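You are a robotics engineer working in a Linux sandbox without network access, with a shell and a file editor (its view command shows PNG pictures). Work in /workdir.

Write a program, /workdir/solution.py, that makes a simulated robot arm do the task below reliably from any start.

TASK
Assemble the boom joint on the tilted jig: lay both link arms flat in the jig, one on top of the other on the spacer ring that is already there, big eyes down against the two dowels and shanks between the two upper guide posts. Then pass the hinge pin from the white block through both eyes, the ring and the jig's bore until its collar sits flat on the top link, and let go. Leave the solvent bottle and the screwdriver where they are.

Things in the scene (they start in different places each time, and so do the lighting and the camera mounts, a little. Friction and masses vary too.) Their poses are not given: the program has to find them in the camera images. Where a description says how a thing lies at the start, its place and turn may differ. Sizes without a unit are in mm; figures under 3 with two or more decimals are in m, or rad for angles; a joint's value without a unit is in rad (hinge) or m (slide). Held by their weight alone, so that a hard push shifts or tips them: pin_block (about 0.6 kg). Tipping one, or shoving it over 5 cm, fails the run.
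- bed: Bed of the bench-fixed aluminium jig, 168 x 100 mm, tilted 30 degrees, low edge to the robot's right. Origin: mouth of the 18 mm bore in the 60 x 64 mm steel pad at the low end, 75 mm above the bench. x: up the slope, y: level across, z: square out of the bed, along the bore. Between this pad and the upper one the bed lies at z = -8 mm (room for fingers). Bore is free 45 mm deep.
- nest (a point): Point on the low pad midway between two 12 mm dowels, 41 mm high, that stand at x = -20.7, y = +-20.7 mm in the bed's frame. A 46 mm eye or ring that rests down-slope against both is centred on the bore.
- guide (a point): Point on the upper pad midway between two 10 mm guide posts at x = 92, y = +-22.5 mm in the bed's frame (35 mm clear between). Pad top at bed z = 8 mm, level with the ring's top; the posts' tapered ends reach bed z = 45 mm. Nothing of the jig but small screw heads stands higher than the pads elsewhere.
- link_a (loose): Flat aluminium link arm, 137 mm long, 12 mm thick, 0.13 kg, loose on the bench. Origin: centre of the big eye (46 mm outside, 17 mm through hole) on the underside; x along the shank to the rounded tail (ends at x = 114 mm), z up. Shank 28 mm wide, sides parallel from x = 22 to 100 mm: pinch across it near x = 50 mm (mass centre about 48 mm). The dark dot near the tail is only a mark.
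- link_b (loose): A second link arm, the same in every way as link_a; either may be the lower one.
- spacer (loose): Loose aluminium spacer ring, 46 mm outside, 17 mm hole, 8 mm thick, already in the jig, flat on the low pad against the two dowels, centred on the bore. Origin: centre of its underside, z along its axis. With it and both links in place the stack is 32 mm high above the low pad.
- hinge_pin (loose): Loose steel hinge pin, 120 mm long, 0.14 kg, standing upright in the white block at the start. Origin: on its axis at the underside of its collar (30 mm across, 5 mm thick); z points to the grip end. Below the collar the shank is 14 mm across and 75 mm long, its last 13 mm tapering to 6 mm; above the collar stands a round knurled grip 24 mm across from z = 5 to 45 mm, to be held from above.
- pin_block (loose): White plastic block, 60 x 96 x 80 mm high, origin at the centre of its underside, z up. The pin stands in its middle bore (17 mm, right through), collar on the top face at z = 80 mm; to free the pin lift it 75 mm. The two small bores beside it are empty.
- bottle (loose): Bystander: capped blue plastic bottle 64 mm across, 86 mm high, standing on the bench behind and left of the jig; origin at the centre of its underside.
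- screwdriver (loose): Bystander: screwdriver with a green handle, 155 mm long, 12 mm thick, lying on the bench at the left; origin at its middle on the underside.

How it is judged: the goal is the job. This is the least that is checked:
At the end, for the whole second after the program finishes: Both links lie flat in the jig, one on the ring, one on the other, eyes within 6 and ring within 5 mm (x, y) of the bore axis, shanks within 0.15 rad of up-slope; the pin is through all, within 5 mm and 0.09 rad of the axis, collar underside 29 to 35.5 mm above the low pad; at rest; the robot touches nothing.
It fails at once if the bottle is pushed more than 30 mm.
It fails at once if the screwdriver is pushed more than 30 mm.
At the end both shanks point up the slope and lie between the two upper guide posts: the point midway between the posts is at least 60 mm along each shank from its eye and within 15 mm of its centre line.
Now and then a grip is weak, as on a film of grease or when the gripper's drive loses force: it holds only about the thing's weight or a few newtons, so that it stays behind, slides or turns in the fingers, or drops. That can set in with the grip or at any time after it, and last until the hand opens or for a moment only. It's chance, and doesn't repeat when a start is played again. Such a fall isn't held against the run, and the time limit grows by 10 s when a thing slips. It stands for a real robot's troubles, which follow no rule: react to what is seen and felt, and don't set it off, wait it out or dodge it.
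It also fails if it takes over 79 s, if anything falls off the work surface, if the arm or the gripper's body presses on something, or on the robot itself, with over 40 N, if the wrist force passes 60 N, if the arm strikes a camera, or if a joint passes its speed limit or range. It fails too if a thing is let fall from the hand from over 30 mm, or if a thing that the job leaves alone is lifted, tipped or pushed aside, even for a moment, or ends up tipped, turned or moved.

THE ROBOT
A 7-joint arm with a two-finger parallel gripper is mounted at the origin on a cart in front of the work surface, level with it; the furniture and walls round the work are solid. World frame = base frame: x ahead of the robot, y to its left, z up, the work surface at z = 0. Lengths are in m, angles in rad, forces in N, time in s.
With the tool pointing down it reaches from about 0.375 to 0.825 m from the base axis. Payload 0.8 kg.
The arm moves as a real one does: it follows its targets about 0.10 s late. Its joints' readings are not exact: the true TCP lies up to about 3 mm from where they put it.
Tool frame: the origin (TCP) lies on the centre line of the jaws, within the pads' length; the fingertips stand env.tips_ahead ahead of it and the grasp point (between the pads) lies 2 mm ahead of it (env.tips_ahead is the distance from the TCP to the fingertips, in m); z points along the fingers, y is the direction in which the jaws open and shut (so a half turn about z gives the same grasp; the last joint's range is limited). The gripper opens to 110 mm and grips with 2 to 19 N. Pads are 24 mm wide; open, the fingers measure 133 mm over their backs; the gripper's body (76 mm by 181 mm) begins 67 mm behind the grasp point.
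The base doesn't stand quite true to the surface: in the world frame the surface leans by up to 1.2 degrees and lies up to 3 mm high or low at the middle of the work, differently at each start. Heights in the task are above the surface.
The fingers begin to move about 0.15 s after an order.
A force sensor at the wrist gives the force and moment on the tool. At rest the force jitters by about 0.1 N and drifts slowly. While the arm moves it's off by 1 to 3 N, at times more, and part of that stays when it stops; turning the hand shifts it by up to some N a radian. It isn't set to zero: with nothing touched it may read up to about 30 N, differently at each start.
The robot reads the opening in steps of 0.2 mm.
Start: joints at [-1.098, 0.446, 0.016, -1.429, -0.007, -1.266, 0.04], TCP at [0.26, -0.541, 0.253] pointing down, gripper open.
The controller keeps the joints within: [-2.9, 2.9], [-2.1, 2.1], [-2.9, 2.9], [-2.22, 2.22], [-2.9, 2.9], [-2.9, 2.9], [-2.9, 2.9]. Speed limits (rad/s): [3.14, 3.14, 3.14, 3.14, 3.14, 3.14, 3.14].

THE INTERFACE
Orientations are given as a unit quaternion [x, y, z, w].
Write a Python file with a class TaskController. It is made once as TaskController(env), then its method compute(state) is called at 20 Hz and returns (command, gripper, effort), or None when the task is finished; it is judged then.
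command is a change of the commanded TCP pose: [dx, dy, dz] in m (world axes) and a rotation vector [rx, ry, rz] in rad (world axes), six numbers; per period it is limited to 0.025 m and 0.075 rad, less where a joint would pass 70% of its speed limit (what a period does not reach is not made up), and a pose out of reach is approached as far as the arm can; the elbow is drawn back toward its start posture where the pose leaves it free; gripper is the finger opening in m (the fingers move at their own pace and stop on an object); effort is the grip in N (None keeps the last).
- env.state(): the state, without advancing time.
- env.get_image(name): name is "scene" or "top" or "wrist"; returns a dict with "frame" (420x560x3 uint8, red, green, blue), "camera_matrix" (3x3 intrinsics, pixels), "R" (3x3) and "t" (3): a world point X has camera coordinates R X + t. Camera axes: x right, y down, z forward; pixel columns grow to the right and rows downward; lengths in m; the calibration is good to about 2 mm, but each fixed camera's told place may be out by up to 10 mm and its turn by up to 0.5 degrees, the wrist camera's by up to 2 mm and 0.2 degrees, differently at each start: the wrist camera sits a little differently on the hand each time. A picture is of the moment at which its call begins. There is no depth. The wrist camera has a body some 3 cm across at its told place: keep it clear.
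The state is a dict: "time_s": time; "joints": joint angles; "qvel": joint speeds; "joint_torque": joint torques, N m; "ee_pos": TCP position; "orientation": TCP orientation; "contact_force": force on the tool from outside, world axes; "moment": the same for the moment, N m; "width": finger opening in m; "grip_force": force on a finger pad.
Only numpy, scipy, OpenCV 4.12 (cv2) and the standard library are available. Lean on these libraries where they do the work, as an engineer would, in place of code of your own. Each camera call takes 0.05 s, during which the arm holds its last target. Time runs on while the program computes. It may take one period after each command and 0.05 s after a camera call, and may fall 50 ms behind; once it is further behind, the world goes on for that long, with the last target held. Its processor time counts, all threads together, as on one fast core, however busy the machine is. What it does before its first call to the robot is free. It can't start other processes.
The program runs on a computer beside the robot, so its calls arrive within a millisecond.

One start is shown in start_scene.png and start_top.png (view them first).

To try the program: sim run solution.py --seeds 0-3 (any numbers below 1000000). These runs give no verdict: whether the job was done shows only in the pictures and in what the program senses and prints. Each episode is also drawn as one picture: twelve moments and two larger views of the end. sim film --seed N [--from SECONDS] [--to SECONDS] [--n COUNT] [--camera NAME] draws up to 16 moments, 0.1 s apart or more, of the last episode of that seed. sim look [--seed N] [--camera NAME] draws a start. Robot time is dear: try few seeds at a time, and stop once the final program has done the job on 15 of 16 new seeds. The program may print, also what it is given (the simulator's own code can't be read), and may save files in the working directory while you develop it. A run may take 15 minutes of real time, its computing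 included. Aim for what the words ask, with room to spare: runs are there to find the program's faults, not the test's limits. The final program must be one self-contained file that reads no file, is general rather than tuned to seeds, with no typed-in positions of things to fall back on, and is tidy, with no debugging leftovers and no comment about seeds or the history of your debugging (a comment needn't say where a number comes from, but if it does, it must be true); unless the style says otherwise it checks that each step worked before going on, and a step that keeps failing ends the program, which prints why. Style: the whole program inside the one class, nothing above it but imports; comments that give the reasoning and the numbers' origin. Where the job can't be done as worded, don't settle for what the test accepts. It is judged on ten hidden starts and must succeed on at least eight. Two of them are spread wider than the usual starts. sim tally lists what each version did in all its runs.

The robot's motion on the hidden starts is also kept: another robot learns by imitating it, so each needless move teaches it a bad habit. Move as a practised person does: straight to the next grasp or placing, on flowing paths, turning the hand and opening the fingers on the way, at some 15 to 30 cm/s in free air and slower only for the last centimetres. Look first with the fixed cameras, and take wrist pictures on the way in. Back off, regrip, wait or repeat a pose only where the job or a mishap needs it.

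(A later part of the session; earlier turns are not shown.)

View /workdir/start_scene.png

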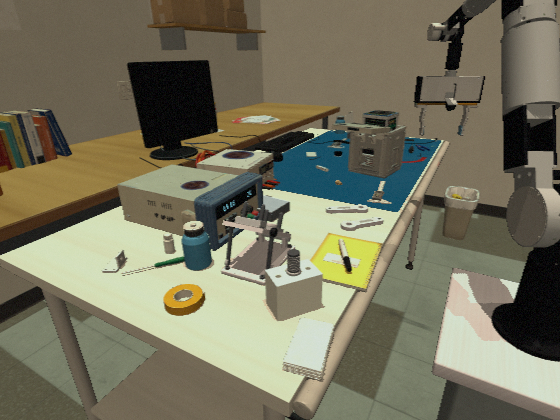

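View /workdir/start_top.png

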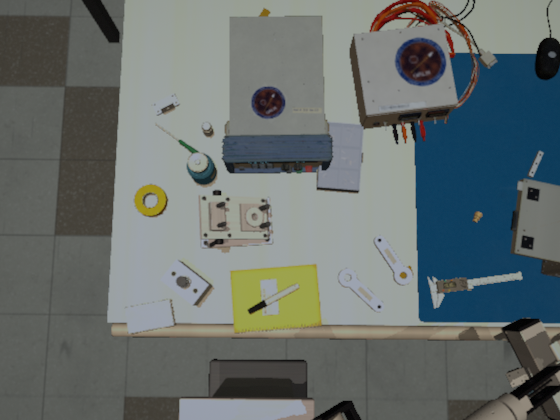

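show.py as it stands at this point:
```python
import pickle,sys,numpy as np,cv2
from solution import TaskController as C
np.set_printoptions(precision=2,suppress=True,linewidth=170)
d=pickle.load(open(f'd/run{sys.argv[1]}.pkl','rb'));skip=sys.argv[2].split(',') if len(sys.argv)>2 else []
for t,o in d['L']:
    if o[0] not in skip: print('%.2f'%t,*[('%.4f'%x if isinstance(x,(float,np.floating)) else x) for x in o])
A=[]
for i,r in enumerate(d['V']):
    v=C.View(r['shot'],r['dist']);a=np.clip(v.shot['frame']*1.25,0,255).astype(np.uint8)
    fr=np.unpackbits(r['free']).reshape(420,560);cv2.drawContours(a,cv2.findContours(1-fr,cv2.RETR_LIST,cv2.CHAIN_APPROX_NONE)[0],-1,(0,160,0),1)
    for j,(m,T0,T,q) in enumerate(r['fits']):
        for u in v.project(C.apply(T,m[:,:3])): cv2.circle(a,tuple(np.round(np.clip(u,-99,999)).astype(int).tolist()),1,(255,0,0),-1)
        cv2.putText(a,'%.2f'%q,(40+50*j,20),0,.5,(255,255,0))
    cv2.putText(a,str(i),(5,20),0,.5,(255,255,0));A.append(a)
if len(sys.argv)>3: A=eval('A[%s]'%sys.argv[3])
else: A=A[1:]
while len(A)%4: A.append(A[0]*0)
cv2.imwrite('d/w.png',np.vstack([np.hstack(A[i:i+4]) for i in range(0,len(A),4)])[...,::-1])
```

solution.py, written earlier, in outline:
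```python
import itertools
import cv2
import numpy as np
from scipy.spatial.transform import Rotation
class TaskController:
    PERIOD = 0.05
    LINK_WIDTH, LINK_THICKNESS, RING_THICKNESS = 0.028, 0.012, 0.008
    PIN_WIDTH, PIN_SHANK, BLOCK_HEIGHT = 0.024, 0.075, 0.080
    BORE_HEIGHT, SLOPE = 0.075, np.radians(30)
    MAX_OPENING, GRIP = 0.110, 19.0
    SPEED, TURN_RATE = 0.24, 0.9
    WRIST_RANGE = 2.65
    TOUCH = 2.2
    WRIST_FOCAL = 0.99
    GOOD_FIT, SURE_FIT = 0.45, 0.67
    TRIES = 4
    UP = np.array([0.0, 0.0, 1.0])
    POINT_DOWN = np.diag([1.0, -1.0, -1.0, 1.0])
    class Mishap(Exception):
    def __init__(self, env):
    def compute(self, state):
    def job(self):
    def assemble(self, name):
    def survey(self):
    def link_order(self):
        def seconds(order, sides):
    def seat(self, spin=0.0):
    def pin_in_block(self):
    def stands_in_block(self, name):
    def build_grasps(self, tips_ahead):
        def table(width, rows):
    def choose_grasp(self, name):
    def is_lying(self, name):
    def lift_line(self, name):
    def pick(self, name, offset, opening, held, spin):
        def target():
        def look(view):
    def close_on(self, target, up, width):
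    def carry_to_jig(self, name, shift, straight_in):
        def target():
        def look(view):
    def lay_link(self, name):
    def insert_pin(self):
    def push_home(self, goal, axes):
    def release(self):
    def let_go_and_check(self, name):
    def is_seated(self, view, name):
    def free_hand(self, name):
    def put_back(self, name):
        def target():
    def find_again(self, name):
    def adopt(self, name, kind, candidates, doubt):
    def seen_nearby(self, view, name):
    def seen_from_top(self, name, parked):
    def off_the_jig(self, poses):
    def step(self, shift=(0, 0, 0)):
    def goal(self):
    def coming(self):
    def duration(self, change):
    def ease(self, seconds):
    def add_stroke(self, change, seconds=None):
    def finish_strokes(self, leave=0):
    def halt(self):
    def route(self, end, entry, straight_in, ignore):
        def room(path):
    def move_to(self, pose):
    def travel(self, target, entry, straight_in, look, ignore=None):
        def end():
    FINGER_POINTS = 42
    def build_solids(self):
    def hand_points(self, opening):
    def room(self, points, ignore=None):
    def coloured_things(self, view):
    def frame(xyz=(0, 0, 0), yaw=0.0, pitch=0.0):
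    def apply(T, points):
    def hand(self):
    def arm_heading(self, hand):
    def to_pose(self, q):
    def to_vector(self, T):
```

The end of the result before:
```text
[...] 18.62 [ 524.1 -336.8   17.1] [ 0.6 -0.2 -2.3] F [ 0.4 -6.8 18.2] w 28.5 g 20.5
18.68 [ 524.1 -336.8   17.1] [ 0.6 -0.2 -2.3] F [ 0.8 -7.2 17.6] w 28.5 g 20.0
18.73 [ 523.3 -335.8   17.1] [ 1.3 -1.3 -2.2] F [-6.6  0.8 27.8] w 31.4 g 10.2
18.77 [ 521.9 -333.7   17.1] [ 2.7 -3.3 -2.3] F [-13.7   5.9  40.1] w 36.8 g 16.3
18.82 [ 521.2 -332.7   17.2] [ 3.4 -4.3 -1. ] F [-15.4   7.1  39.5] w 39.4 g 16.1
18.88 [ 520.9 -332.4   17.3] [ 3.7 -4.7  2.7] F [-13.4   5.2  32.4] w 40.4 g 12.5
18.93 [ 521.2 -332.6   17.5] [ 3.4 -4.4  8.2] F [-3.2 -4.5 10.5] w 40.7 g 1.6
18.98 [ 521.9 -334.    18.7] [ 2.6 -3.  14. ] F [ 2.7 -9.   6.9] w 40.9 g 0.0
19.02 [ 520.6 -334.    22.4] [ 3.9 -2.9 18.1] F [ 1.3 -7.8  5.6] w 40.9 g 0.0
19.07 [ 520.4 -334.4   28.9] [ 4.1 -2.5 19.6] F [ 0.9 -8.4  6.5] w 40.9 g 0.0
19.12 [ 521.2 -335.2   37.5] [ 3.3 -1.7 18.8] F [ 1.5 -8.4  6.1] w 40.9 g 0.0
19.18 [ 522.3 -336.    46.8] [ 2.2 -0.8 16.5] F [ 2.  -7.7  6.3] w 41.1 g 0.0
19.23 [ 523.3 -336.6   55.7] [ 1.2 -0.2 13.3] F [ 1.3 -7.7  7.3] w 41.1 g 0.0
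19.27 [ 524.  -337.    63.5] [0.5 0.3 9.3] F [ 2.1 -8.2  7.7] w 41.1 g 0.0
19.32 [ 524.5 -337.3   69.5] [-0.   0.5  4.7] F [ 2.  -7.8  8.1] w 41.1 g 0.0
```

```bash
cd /workdir && python3 show.py 25 route,held -12: | awk '$1>17'; cp d/w.png d/w25.png; python3 show.py 28 route,held -4: | awk '$1>17'; python3 - <<'P'
import cv2,numpy as np
a=cv2.imread('d/w25.png');b=cv2.imread('d/w.png');cv2.imwrite('d/w.png',np.vstack([a,b]))
P
```

View /workdir/d/w.png

```text
19.09 track 18 pin 0.9417 [ 552.13 -179.96  259.17  -32.52   10.95   17.68] [-1.61  0.3  -0.27]
19.09 track 18 jig 0.7482 [568.85 -24.71  80.21  86.82 -29.81  -0.17] [ 3.31 -0.1   0.94]
19.34 track 19 pin 0.1418 [ 561.1  -136.46  229.54  -40.13   17.06   20.6 ] [ 2.92 -2.95  0.2 ]
19.34 track 19 pin 0.2746 [ 564.91 -135.3   228.71  -41.86   12.99   23.  ] [ 5.24  0.11 -1.15]
19.34 track 19 jig 0.7444 [569.49 -25.74  80.64  86.89 -29.81  -0.1 ] [-0.65 -0.7   0.86]
20.24 track 20 jig 0.6978 [569.67 -25.82  79.89  86.87 -29.78  -0.1 ] [-0.43 -0.19 -0.61]
20.24 track 20 pin head 0.0513 [569.7  -41.94 110.26 -44.11  20.49  22.13] [-0.11  1.48  2.35]
20.24 track 20 block 0.0000 [ 522.1  -299.96    6.4  -116.36   -0.06   -0.23] [-0.  0.  0.]
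20.24 track 20 block 0.0000 [ 522.1  -299.96    6.4  -116.36   -0.06   -0.23] [-0.  0.  0.]
20.24 track 20 pin head 0.1410 [570.15 -58.55 131.86  86.87 -29.74  -0.09] [ 47.73 241.48  45.46]
22.24 track 22 jig 0.7792 [571.52 -27.08  79.32  86.83 -29.93  -0.08] [-1.28 -1.92  0.07]
22.24 track 22 pin head 0.1282 [568.07 -54.56 127.52 -44.11  20.6   22.2 ] [-1.38 -1.24 23.56]
22.24 track 22 block 0.0000 [ 522.1  -299.96    6.4  -116.36   -0.06   -0.23] [-0.  0.  0.]
22.24 track 22 block 0.0000 [ 522.1  -299.96    6.4  -116.36   -0.06   -0.23] [-0.  0.  0.]
22.24 track 22 pin head 0.1923 [567.23 -52.04 124.75  86.83 -30.08   0.17] [ 44.81 247.99  38.35]
24.94 search fallen pin [ 314.   -356.97   15.    -52.28  -90.      0.  ]
24.94 grasp pin [  7.85   0.    24.     0.    55.   180.  ] 0.0480 0.0000
26.12 track 24 fallen pin 0.1838 [ 328.78 -360.56   17.27  127.95  -89.77 -179.77] [  2.27   9.49 -11.88]
26.12 track 24 fallen pin 0.2909 [ 262.08 -346.05   14.92  127.11  -89.75  179.39] [ -0.08 -34.39  40.41]
26.37 track 25 fallen pin 0.2206 [ 318.8  -326.54   17.87  127.9   -89.95 -179.82] [ 2.87 22.41 21.14]
26.37 track 25 fallen pin 0.3030 [ 299.72 -324.66   14.32  -52.07  -89.81    0.22] [-0.68  8.47 34.3 ]
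26.62 track 26 fallen pin 0.3088 [ 304.48 -378.01   17.52  -52.81  -89.64   -0.53] [  2.52 -20.4  -10.82]
26.62 track 26 fallen pin 0.3125 [ 303.12 -318.      6.07  -52.04  -89.84    0.24] [-8.93 15.24 37.48]
27.27 track 27 block 0.0000 [ 522.1  -299.96    6.4  -116.36   -0.06   -0.23] [-0.  0.  0.]
27.27 track 27 block 0.0000 [ 522.1  -299.96    6.4  -116.36   -0.06   -0.23] [-0.  0.  0.]
27.27 track 27 pin head 0.0000 [ 522.42 -300.03   86.4     0.      0.      0.  ] [0. 0. 0.]
28.92 search fallen pin [ 433.38 -616.6    15.     95.08  -90.      0.  ]
28.92 search fallen pin [ 503.49 -398.59   15.     -3.08  -90.      0.  ]
28.92 search fallen pin [ 424.43 -562.82   15.    -77.41  -90.      0.  ]
28.92 search fallen pin [ 428.73 -583.39   15.    -78.22  -90.      0.  ]
28.92 grasp pin [  7.85   0.    24.   180.   -55.   180.  ] 0.0480 0.0000
30.02 track 30 fallen pin 0.3962 [ 438.85 -610.36   27.53   94.95  -89.64   -0.13] [12.53 -6.   -5.73]
30.02 track 30 fallen pin 0.3962 [ 438.85 -610.36   27.53   94.95  -89.64   -0.13] [12.53 -6.   -5.73]
30.27 track 31 fallen pin 0.3500 [ 439.78 -606.23   17.98  -84.91  -89.66 -179.99] [ 2.98 -7.29 -9.76]
30.27 track 31 fallen pin 0.3500 [ 439.78 -606.23   17.98  -84.91  -89.66 -179.99] [ 2.98 -7.29 -9.76]
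30.52 track 32 fallen pin 0.2879 [ 443.31 -619.34   11.36   95.02  -89.52   -0.06] [-3.64 -9.65  3.61]
30.52 track 32 fallen pin 0.2879 [ 443.31 -619.34   11.36   95.02  -89.52   -0.06] [-3.64 -9.65  3.61]
31.17 track 33 block 0.6696 [ 518.37 -297.81    8.53 -116.17   -0.01   -0.26] [-0.27 -4.31  2.11]
31.17 track 33 pin head 0.1321 [ 516.12 -296.68   89.05   -0.     -0.02    0.  ] [-2.58  1.26  0.52]
32.82 search fallen pin [ 433.4  -616.89   15.     95.1   -90.      0.  ]
32.82 grasp pin [  7.85   0.    24.   180.   -55.   180.  ] 0.0480 0.0000
33.96 track 36 fallen pin 0.4043 [ 437.57 -603.08   32.18   95.16  -89.84    0.06] [ 17.18  -5.38 -13.39]
33.96 track 36 fallen pin 0.4043 [ 437.57 -603.08   32.18   95.16  -89.84    0.06] [ 17.18  -5.38 -13.39]
34.21 track 37 fallen pin 0.3800 [ 439.29 -607.66   23.14   94.73  -89.98   -0.36] [ 8.14 -6.7  -8.67]
34.21 track 37 fallen pin 0.3800 [ 439.29 -607.66   23.14   94.73  -89.98   -0.36] [ 8.14 -6.7  -8.67]
34.46 track 38 fallen pin 0.3485 [ 438.82 -611.52   26.58   94.95  -88.71   -0.15] [11.58 -5.88 -4.87]
34.46 track 38 fallen pin 0.3485 [ 438.82 -611.52   26.58   94.95  -88.71   -0.15] [11.58 -5.88 -4.87]
35.11 track 39 block 0.5662 [ 518.19 -297.8     8.56 -115.94    0.03   -0.28] [ 0.07 -0.17  0.03]
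35.11 track 39 pin head 0.1852 [ 515.74 -296.54   90.38   -0.     -0.      0.07] [-2.78  1.47  1.82]
18.85 track 18 jig 0.6655 [591.98  16.32  81.09 106.43 -30.16  -0.98] [ 0.14 -2.42 -0.13]
18.85 track 18 pin head 0.1923 [597.08  -8.41 126.23 -39.99  25.33  16.97] [-1.41 -0.59 19.7 ]
18.85 track 18 block 0.5724 [ 444.9   195.9     5.67 -102.17    0.31    0.59] [ 1.2  -0.99  0.94]
18.85 track 18 pin head 0.2051 [593.86  -3.76 119.45 106.43 -30.23  -1.13] [ 149.85 -199.41   33.79]
21.05 track 20 jig 0.8397 [591.94  13.19  80.1  106.51 -30.16  -1.  ] [-3.08  0.9   0.67]
21.05 track 20 pin head 0.1410 [599.21  -7.09 120.94 -39.92  25.3   16.99] [-0.66  2.7  14.09]
21.05 track 20 block 0.5469 [ 443.82  194.08    3.96 -102.27    0.34    0.59] [ 2.02 -0.7  -1.69]
21.05 track 20 pin head 0.1538 [596.27 -12.7  126.76 106.51 -30.1   -0.97] [ 153.36 -206.49   42.8 ]
```

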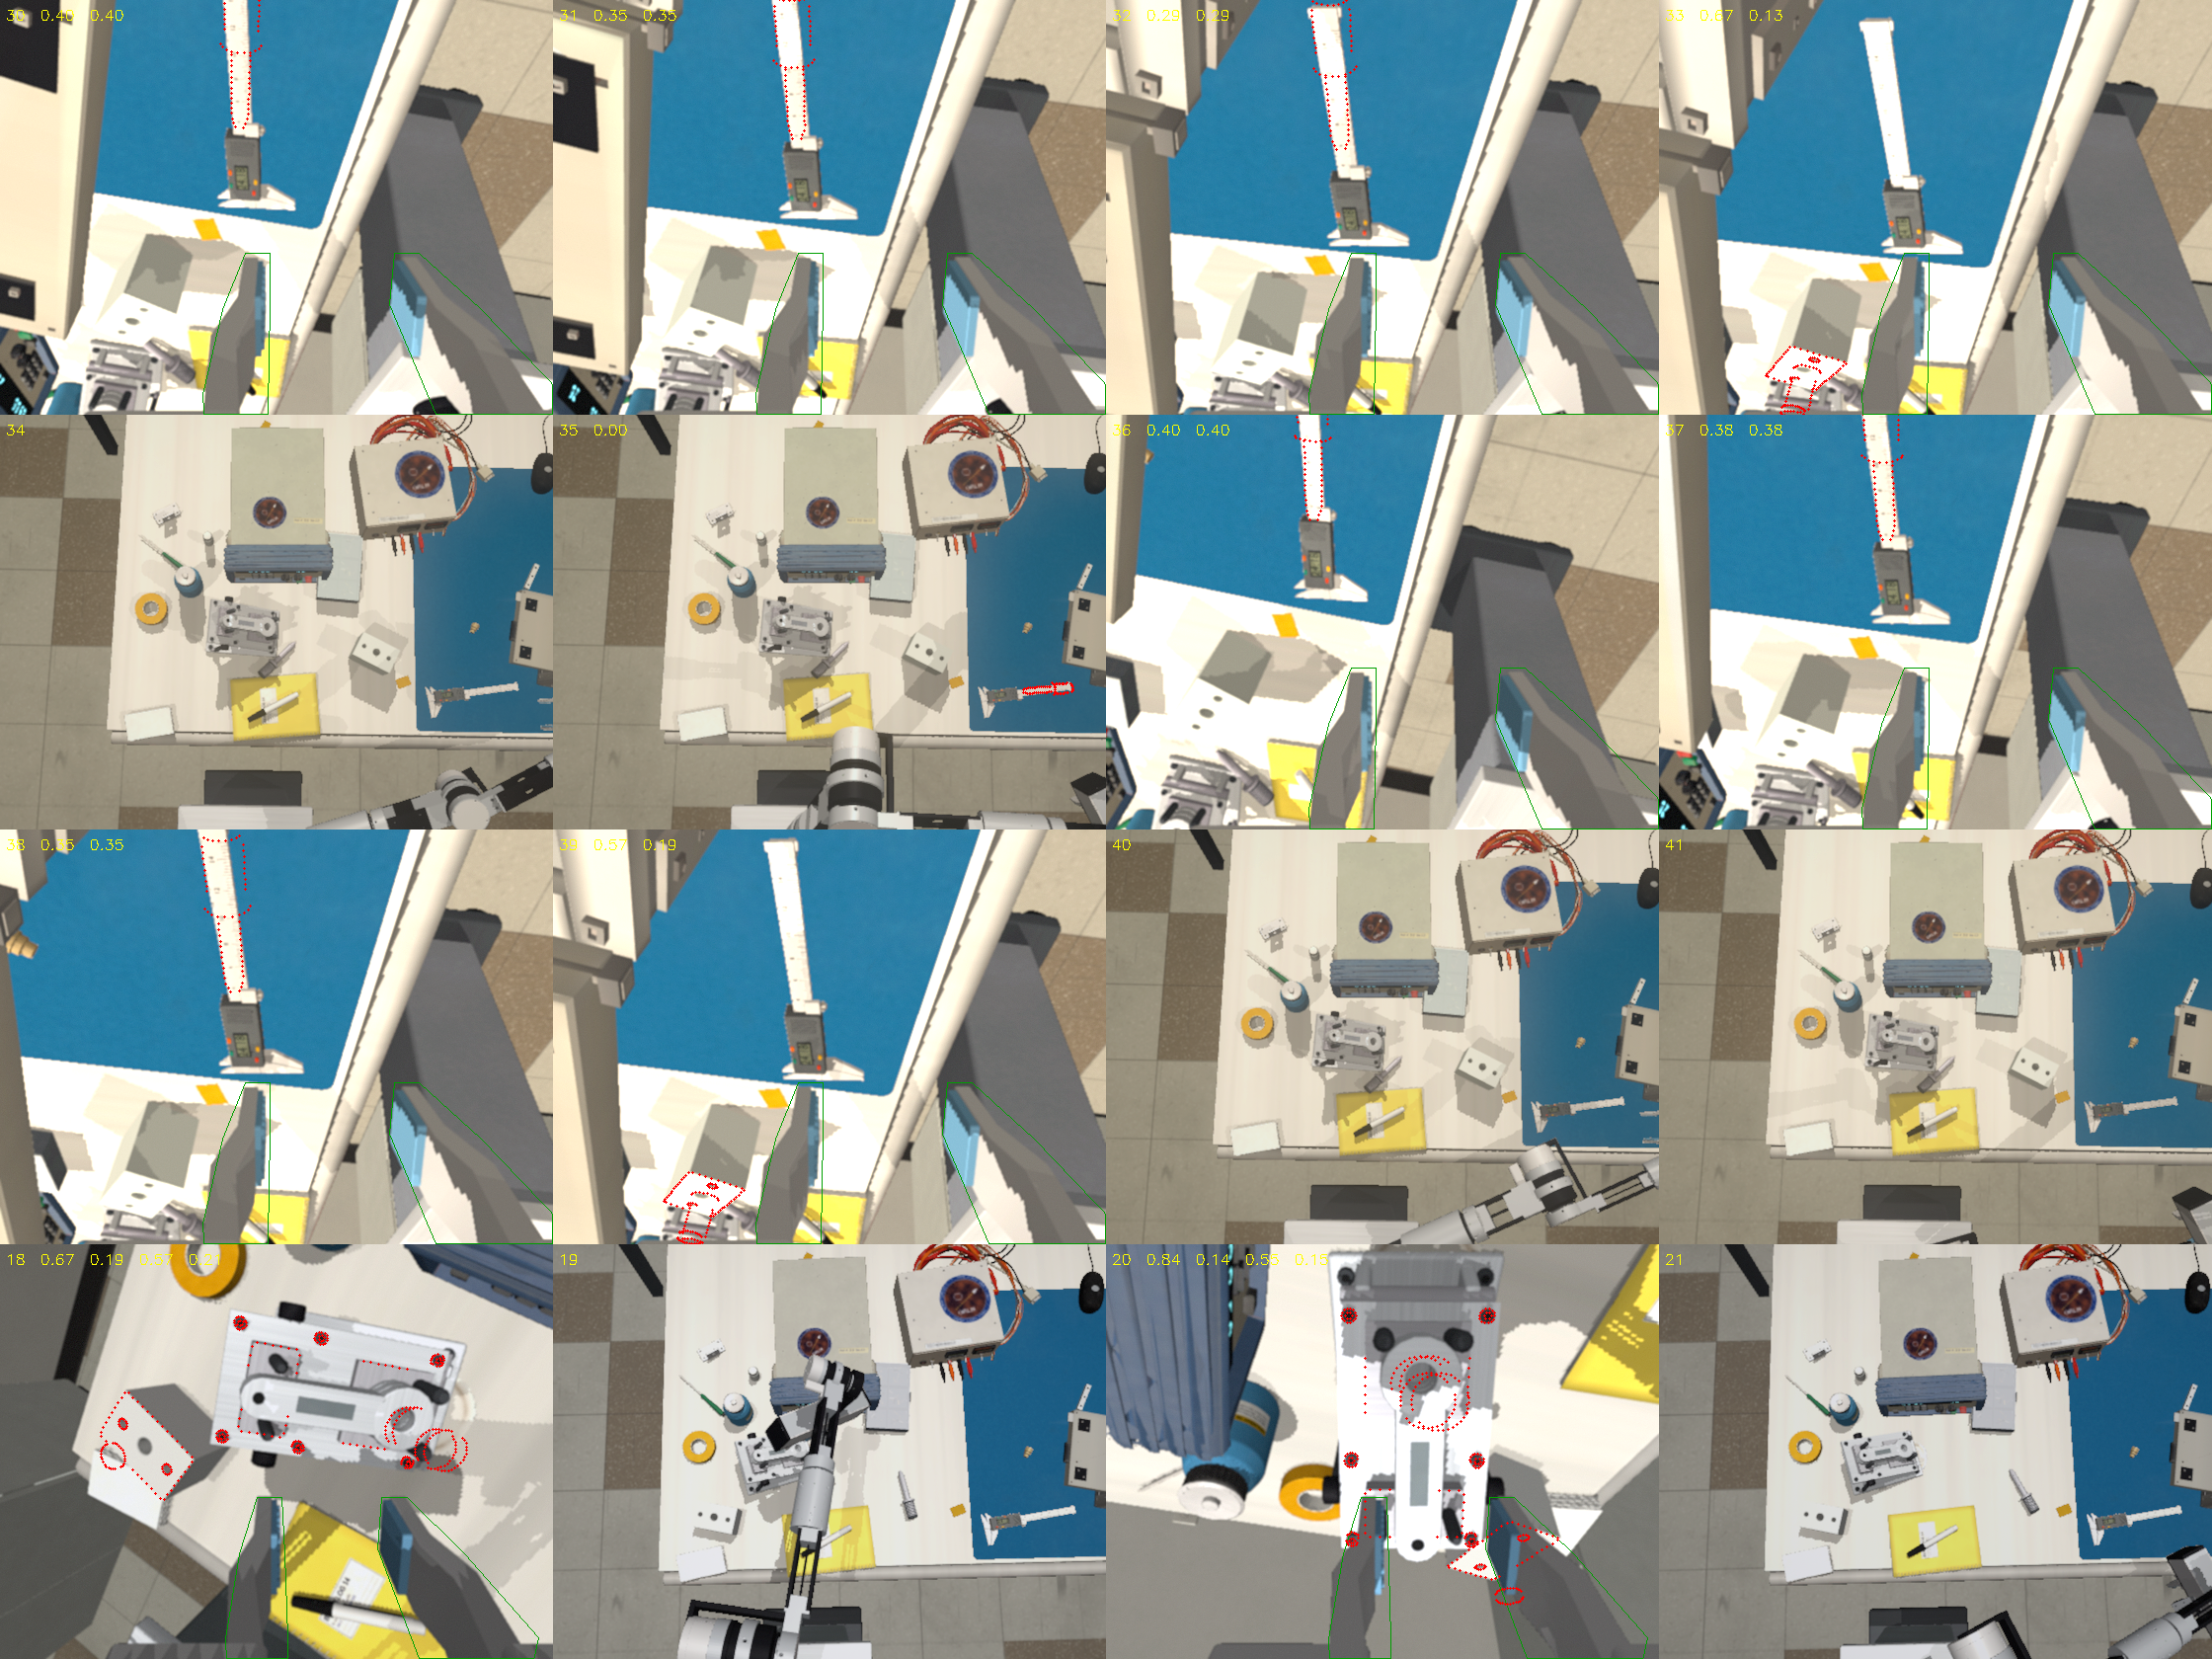

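```bash
cd /workdir && cat tf.py; python3 - <<'P'
import pickle,numpy as np,cv2
from solution import TaskController as C
A=[]
for s,k in ((25,23),(25,29),(28,21),(23,None),(26,None),(21,None)):
    d=pickle.load(open(f'd/run{s}.pkl','rb'))
    v0=C.View(d['V'][0]['shot'])
    tops=[i for i,r in enumerate(d['V']) if np.allclose(r['shot']['t'],d['V'][0]['shot']['t'])]
    print(s,tops)
    v=C.View(d['V'][k or tops[-1]]['shot'])
    ch=cv2.log(v.rgb)-cv2.log(v0.rgb)
    m=np.clip(abs(ch-np.median(ch,axis=(0,1))).max(-1)/0.03-.5,0,1)
    A.append(np.hstack([v0.shot['frame'],v.shot['frame'],np.dstack([m*255]*3),np.clip(128+ch*500,0,255)]).astype(np.uint8)[100:])
cv2.imwrite('d/w.png',np.vstack(A)[...,::-1])
P
```

View /workdir/d/w.png

```text
import pickle,sys,numpy as np,cv2,types,time
src=open('solution.py').read().replace("        return [T for merit, T in sorted(fits","        if changed is not None: print('  ',[(round(float(m),2),T[:2,3].round(2).tolist()) for m,T in sorted(fits,key=lambda f:-f[0])[:3]])\n        return [T for merit, T in sorted(fits")
exec(src);C=TaskController
st=pickle.load(open('d/s0.pkl','rb'))['state']
for s in (20,21,22,23,26,24):
    d=pickle.load(open(f'd/run{s}.pkl','rb'));T=[r['shot'] for r in d['V'] if r['dist']==1];cur=[T[0]]
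    c=C(types.SimpleNamespace(state=lambda:st,get_image=lambda n:cur[0],tips_ahead=.014));c.survey();cur[0]=T[-1];t=time.time()
    print(s,c.seen_from_top('pin',True),c.poses['pin'][:3,3].round(3),c.poses['pin'][:3,2].round(2),round(time.time()-t,2))
    c.level=2;c.poses.pop('link 1');c.poses.pop('link 2')
    try: print([np.round(x,3) for x in list(c.choose_grasp('pin'))[1::2]])
    except C.Mishap as e: print(e)
# bare links: the first picture is replaced by the last one (links gone), the marks are painted out of the new one
for s in (20,21,22,23,26):
    d=pickle.load(open(f'd/run{s}.pkl','rb'));T=[r['shot'] for r in d['V'] if r['dist']==1];cur=[T[0]]
    c=C(types.SimpleNamespace(state=lambda:st,get_image=lambda n:cur[0],tips_ahead=.014));c.survey();v=c.first_picture;m=np.zeros((420,560),np.uint8)
    for n in ('link 1','link 2'):
        for a,b in ((.033,.079),(.097,.108)): cv2.fillConvexPoly(m,np.round(v.project(c.apply(c.poses[n],[(a,-.007,.012),(b,-.007,.012),(b,.007,.012),(a,.007,.012)]))).astype(np.int32),1)
    print('true',c.poses['link 1'][:2,3].round(2),c.poses['link 2'][:2,3].round(2));c.poses.pop('link 2')
    cur[0]=dict(T[0],frame=cv2.inpaint(T[0]['frame'],m,2,cv2.INPAINT_NS));c.first_picture=C.View(T[-1]);c.seen_from_top('link 1',True)
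25 [0, 21, 23, 28, 29, 34, 35, 40, 41]
25 [0, 21, 23, 28, 29, 34, 35, 40, 41]
28 [0, 19, 21]
23 [0, 20, 22]
26 [0, 20, 22]
21 [0, 22, 24, 26, 27, 29, 30, 32, 33]
```

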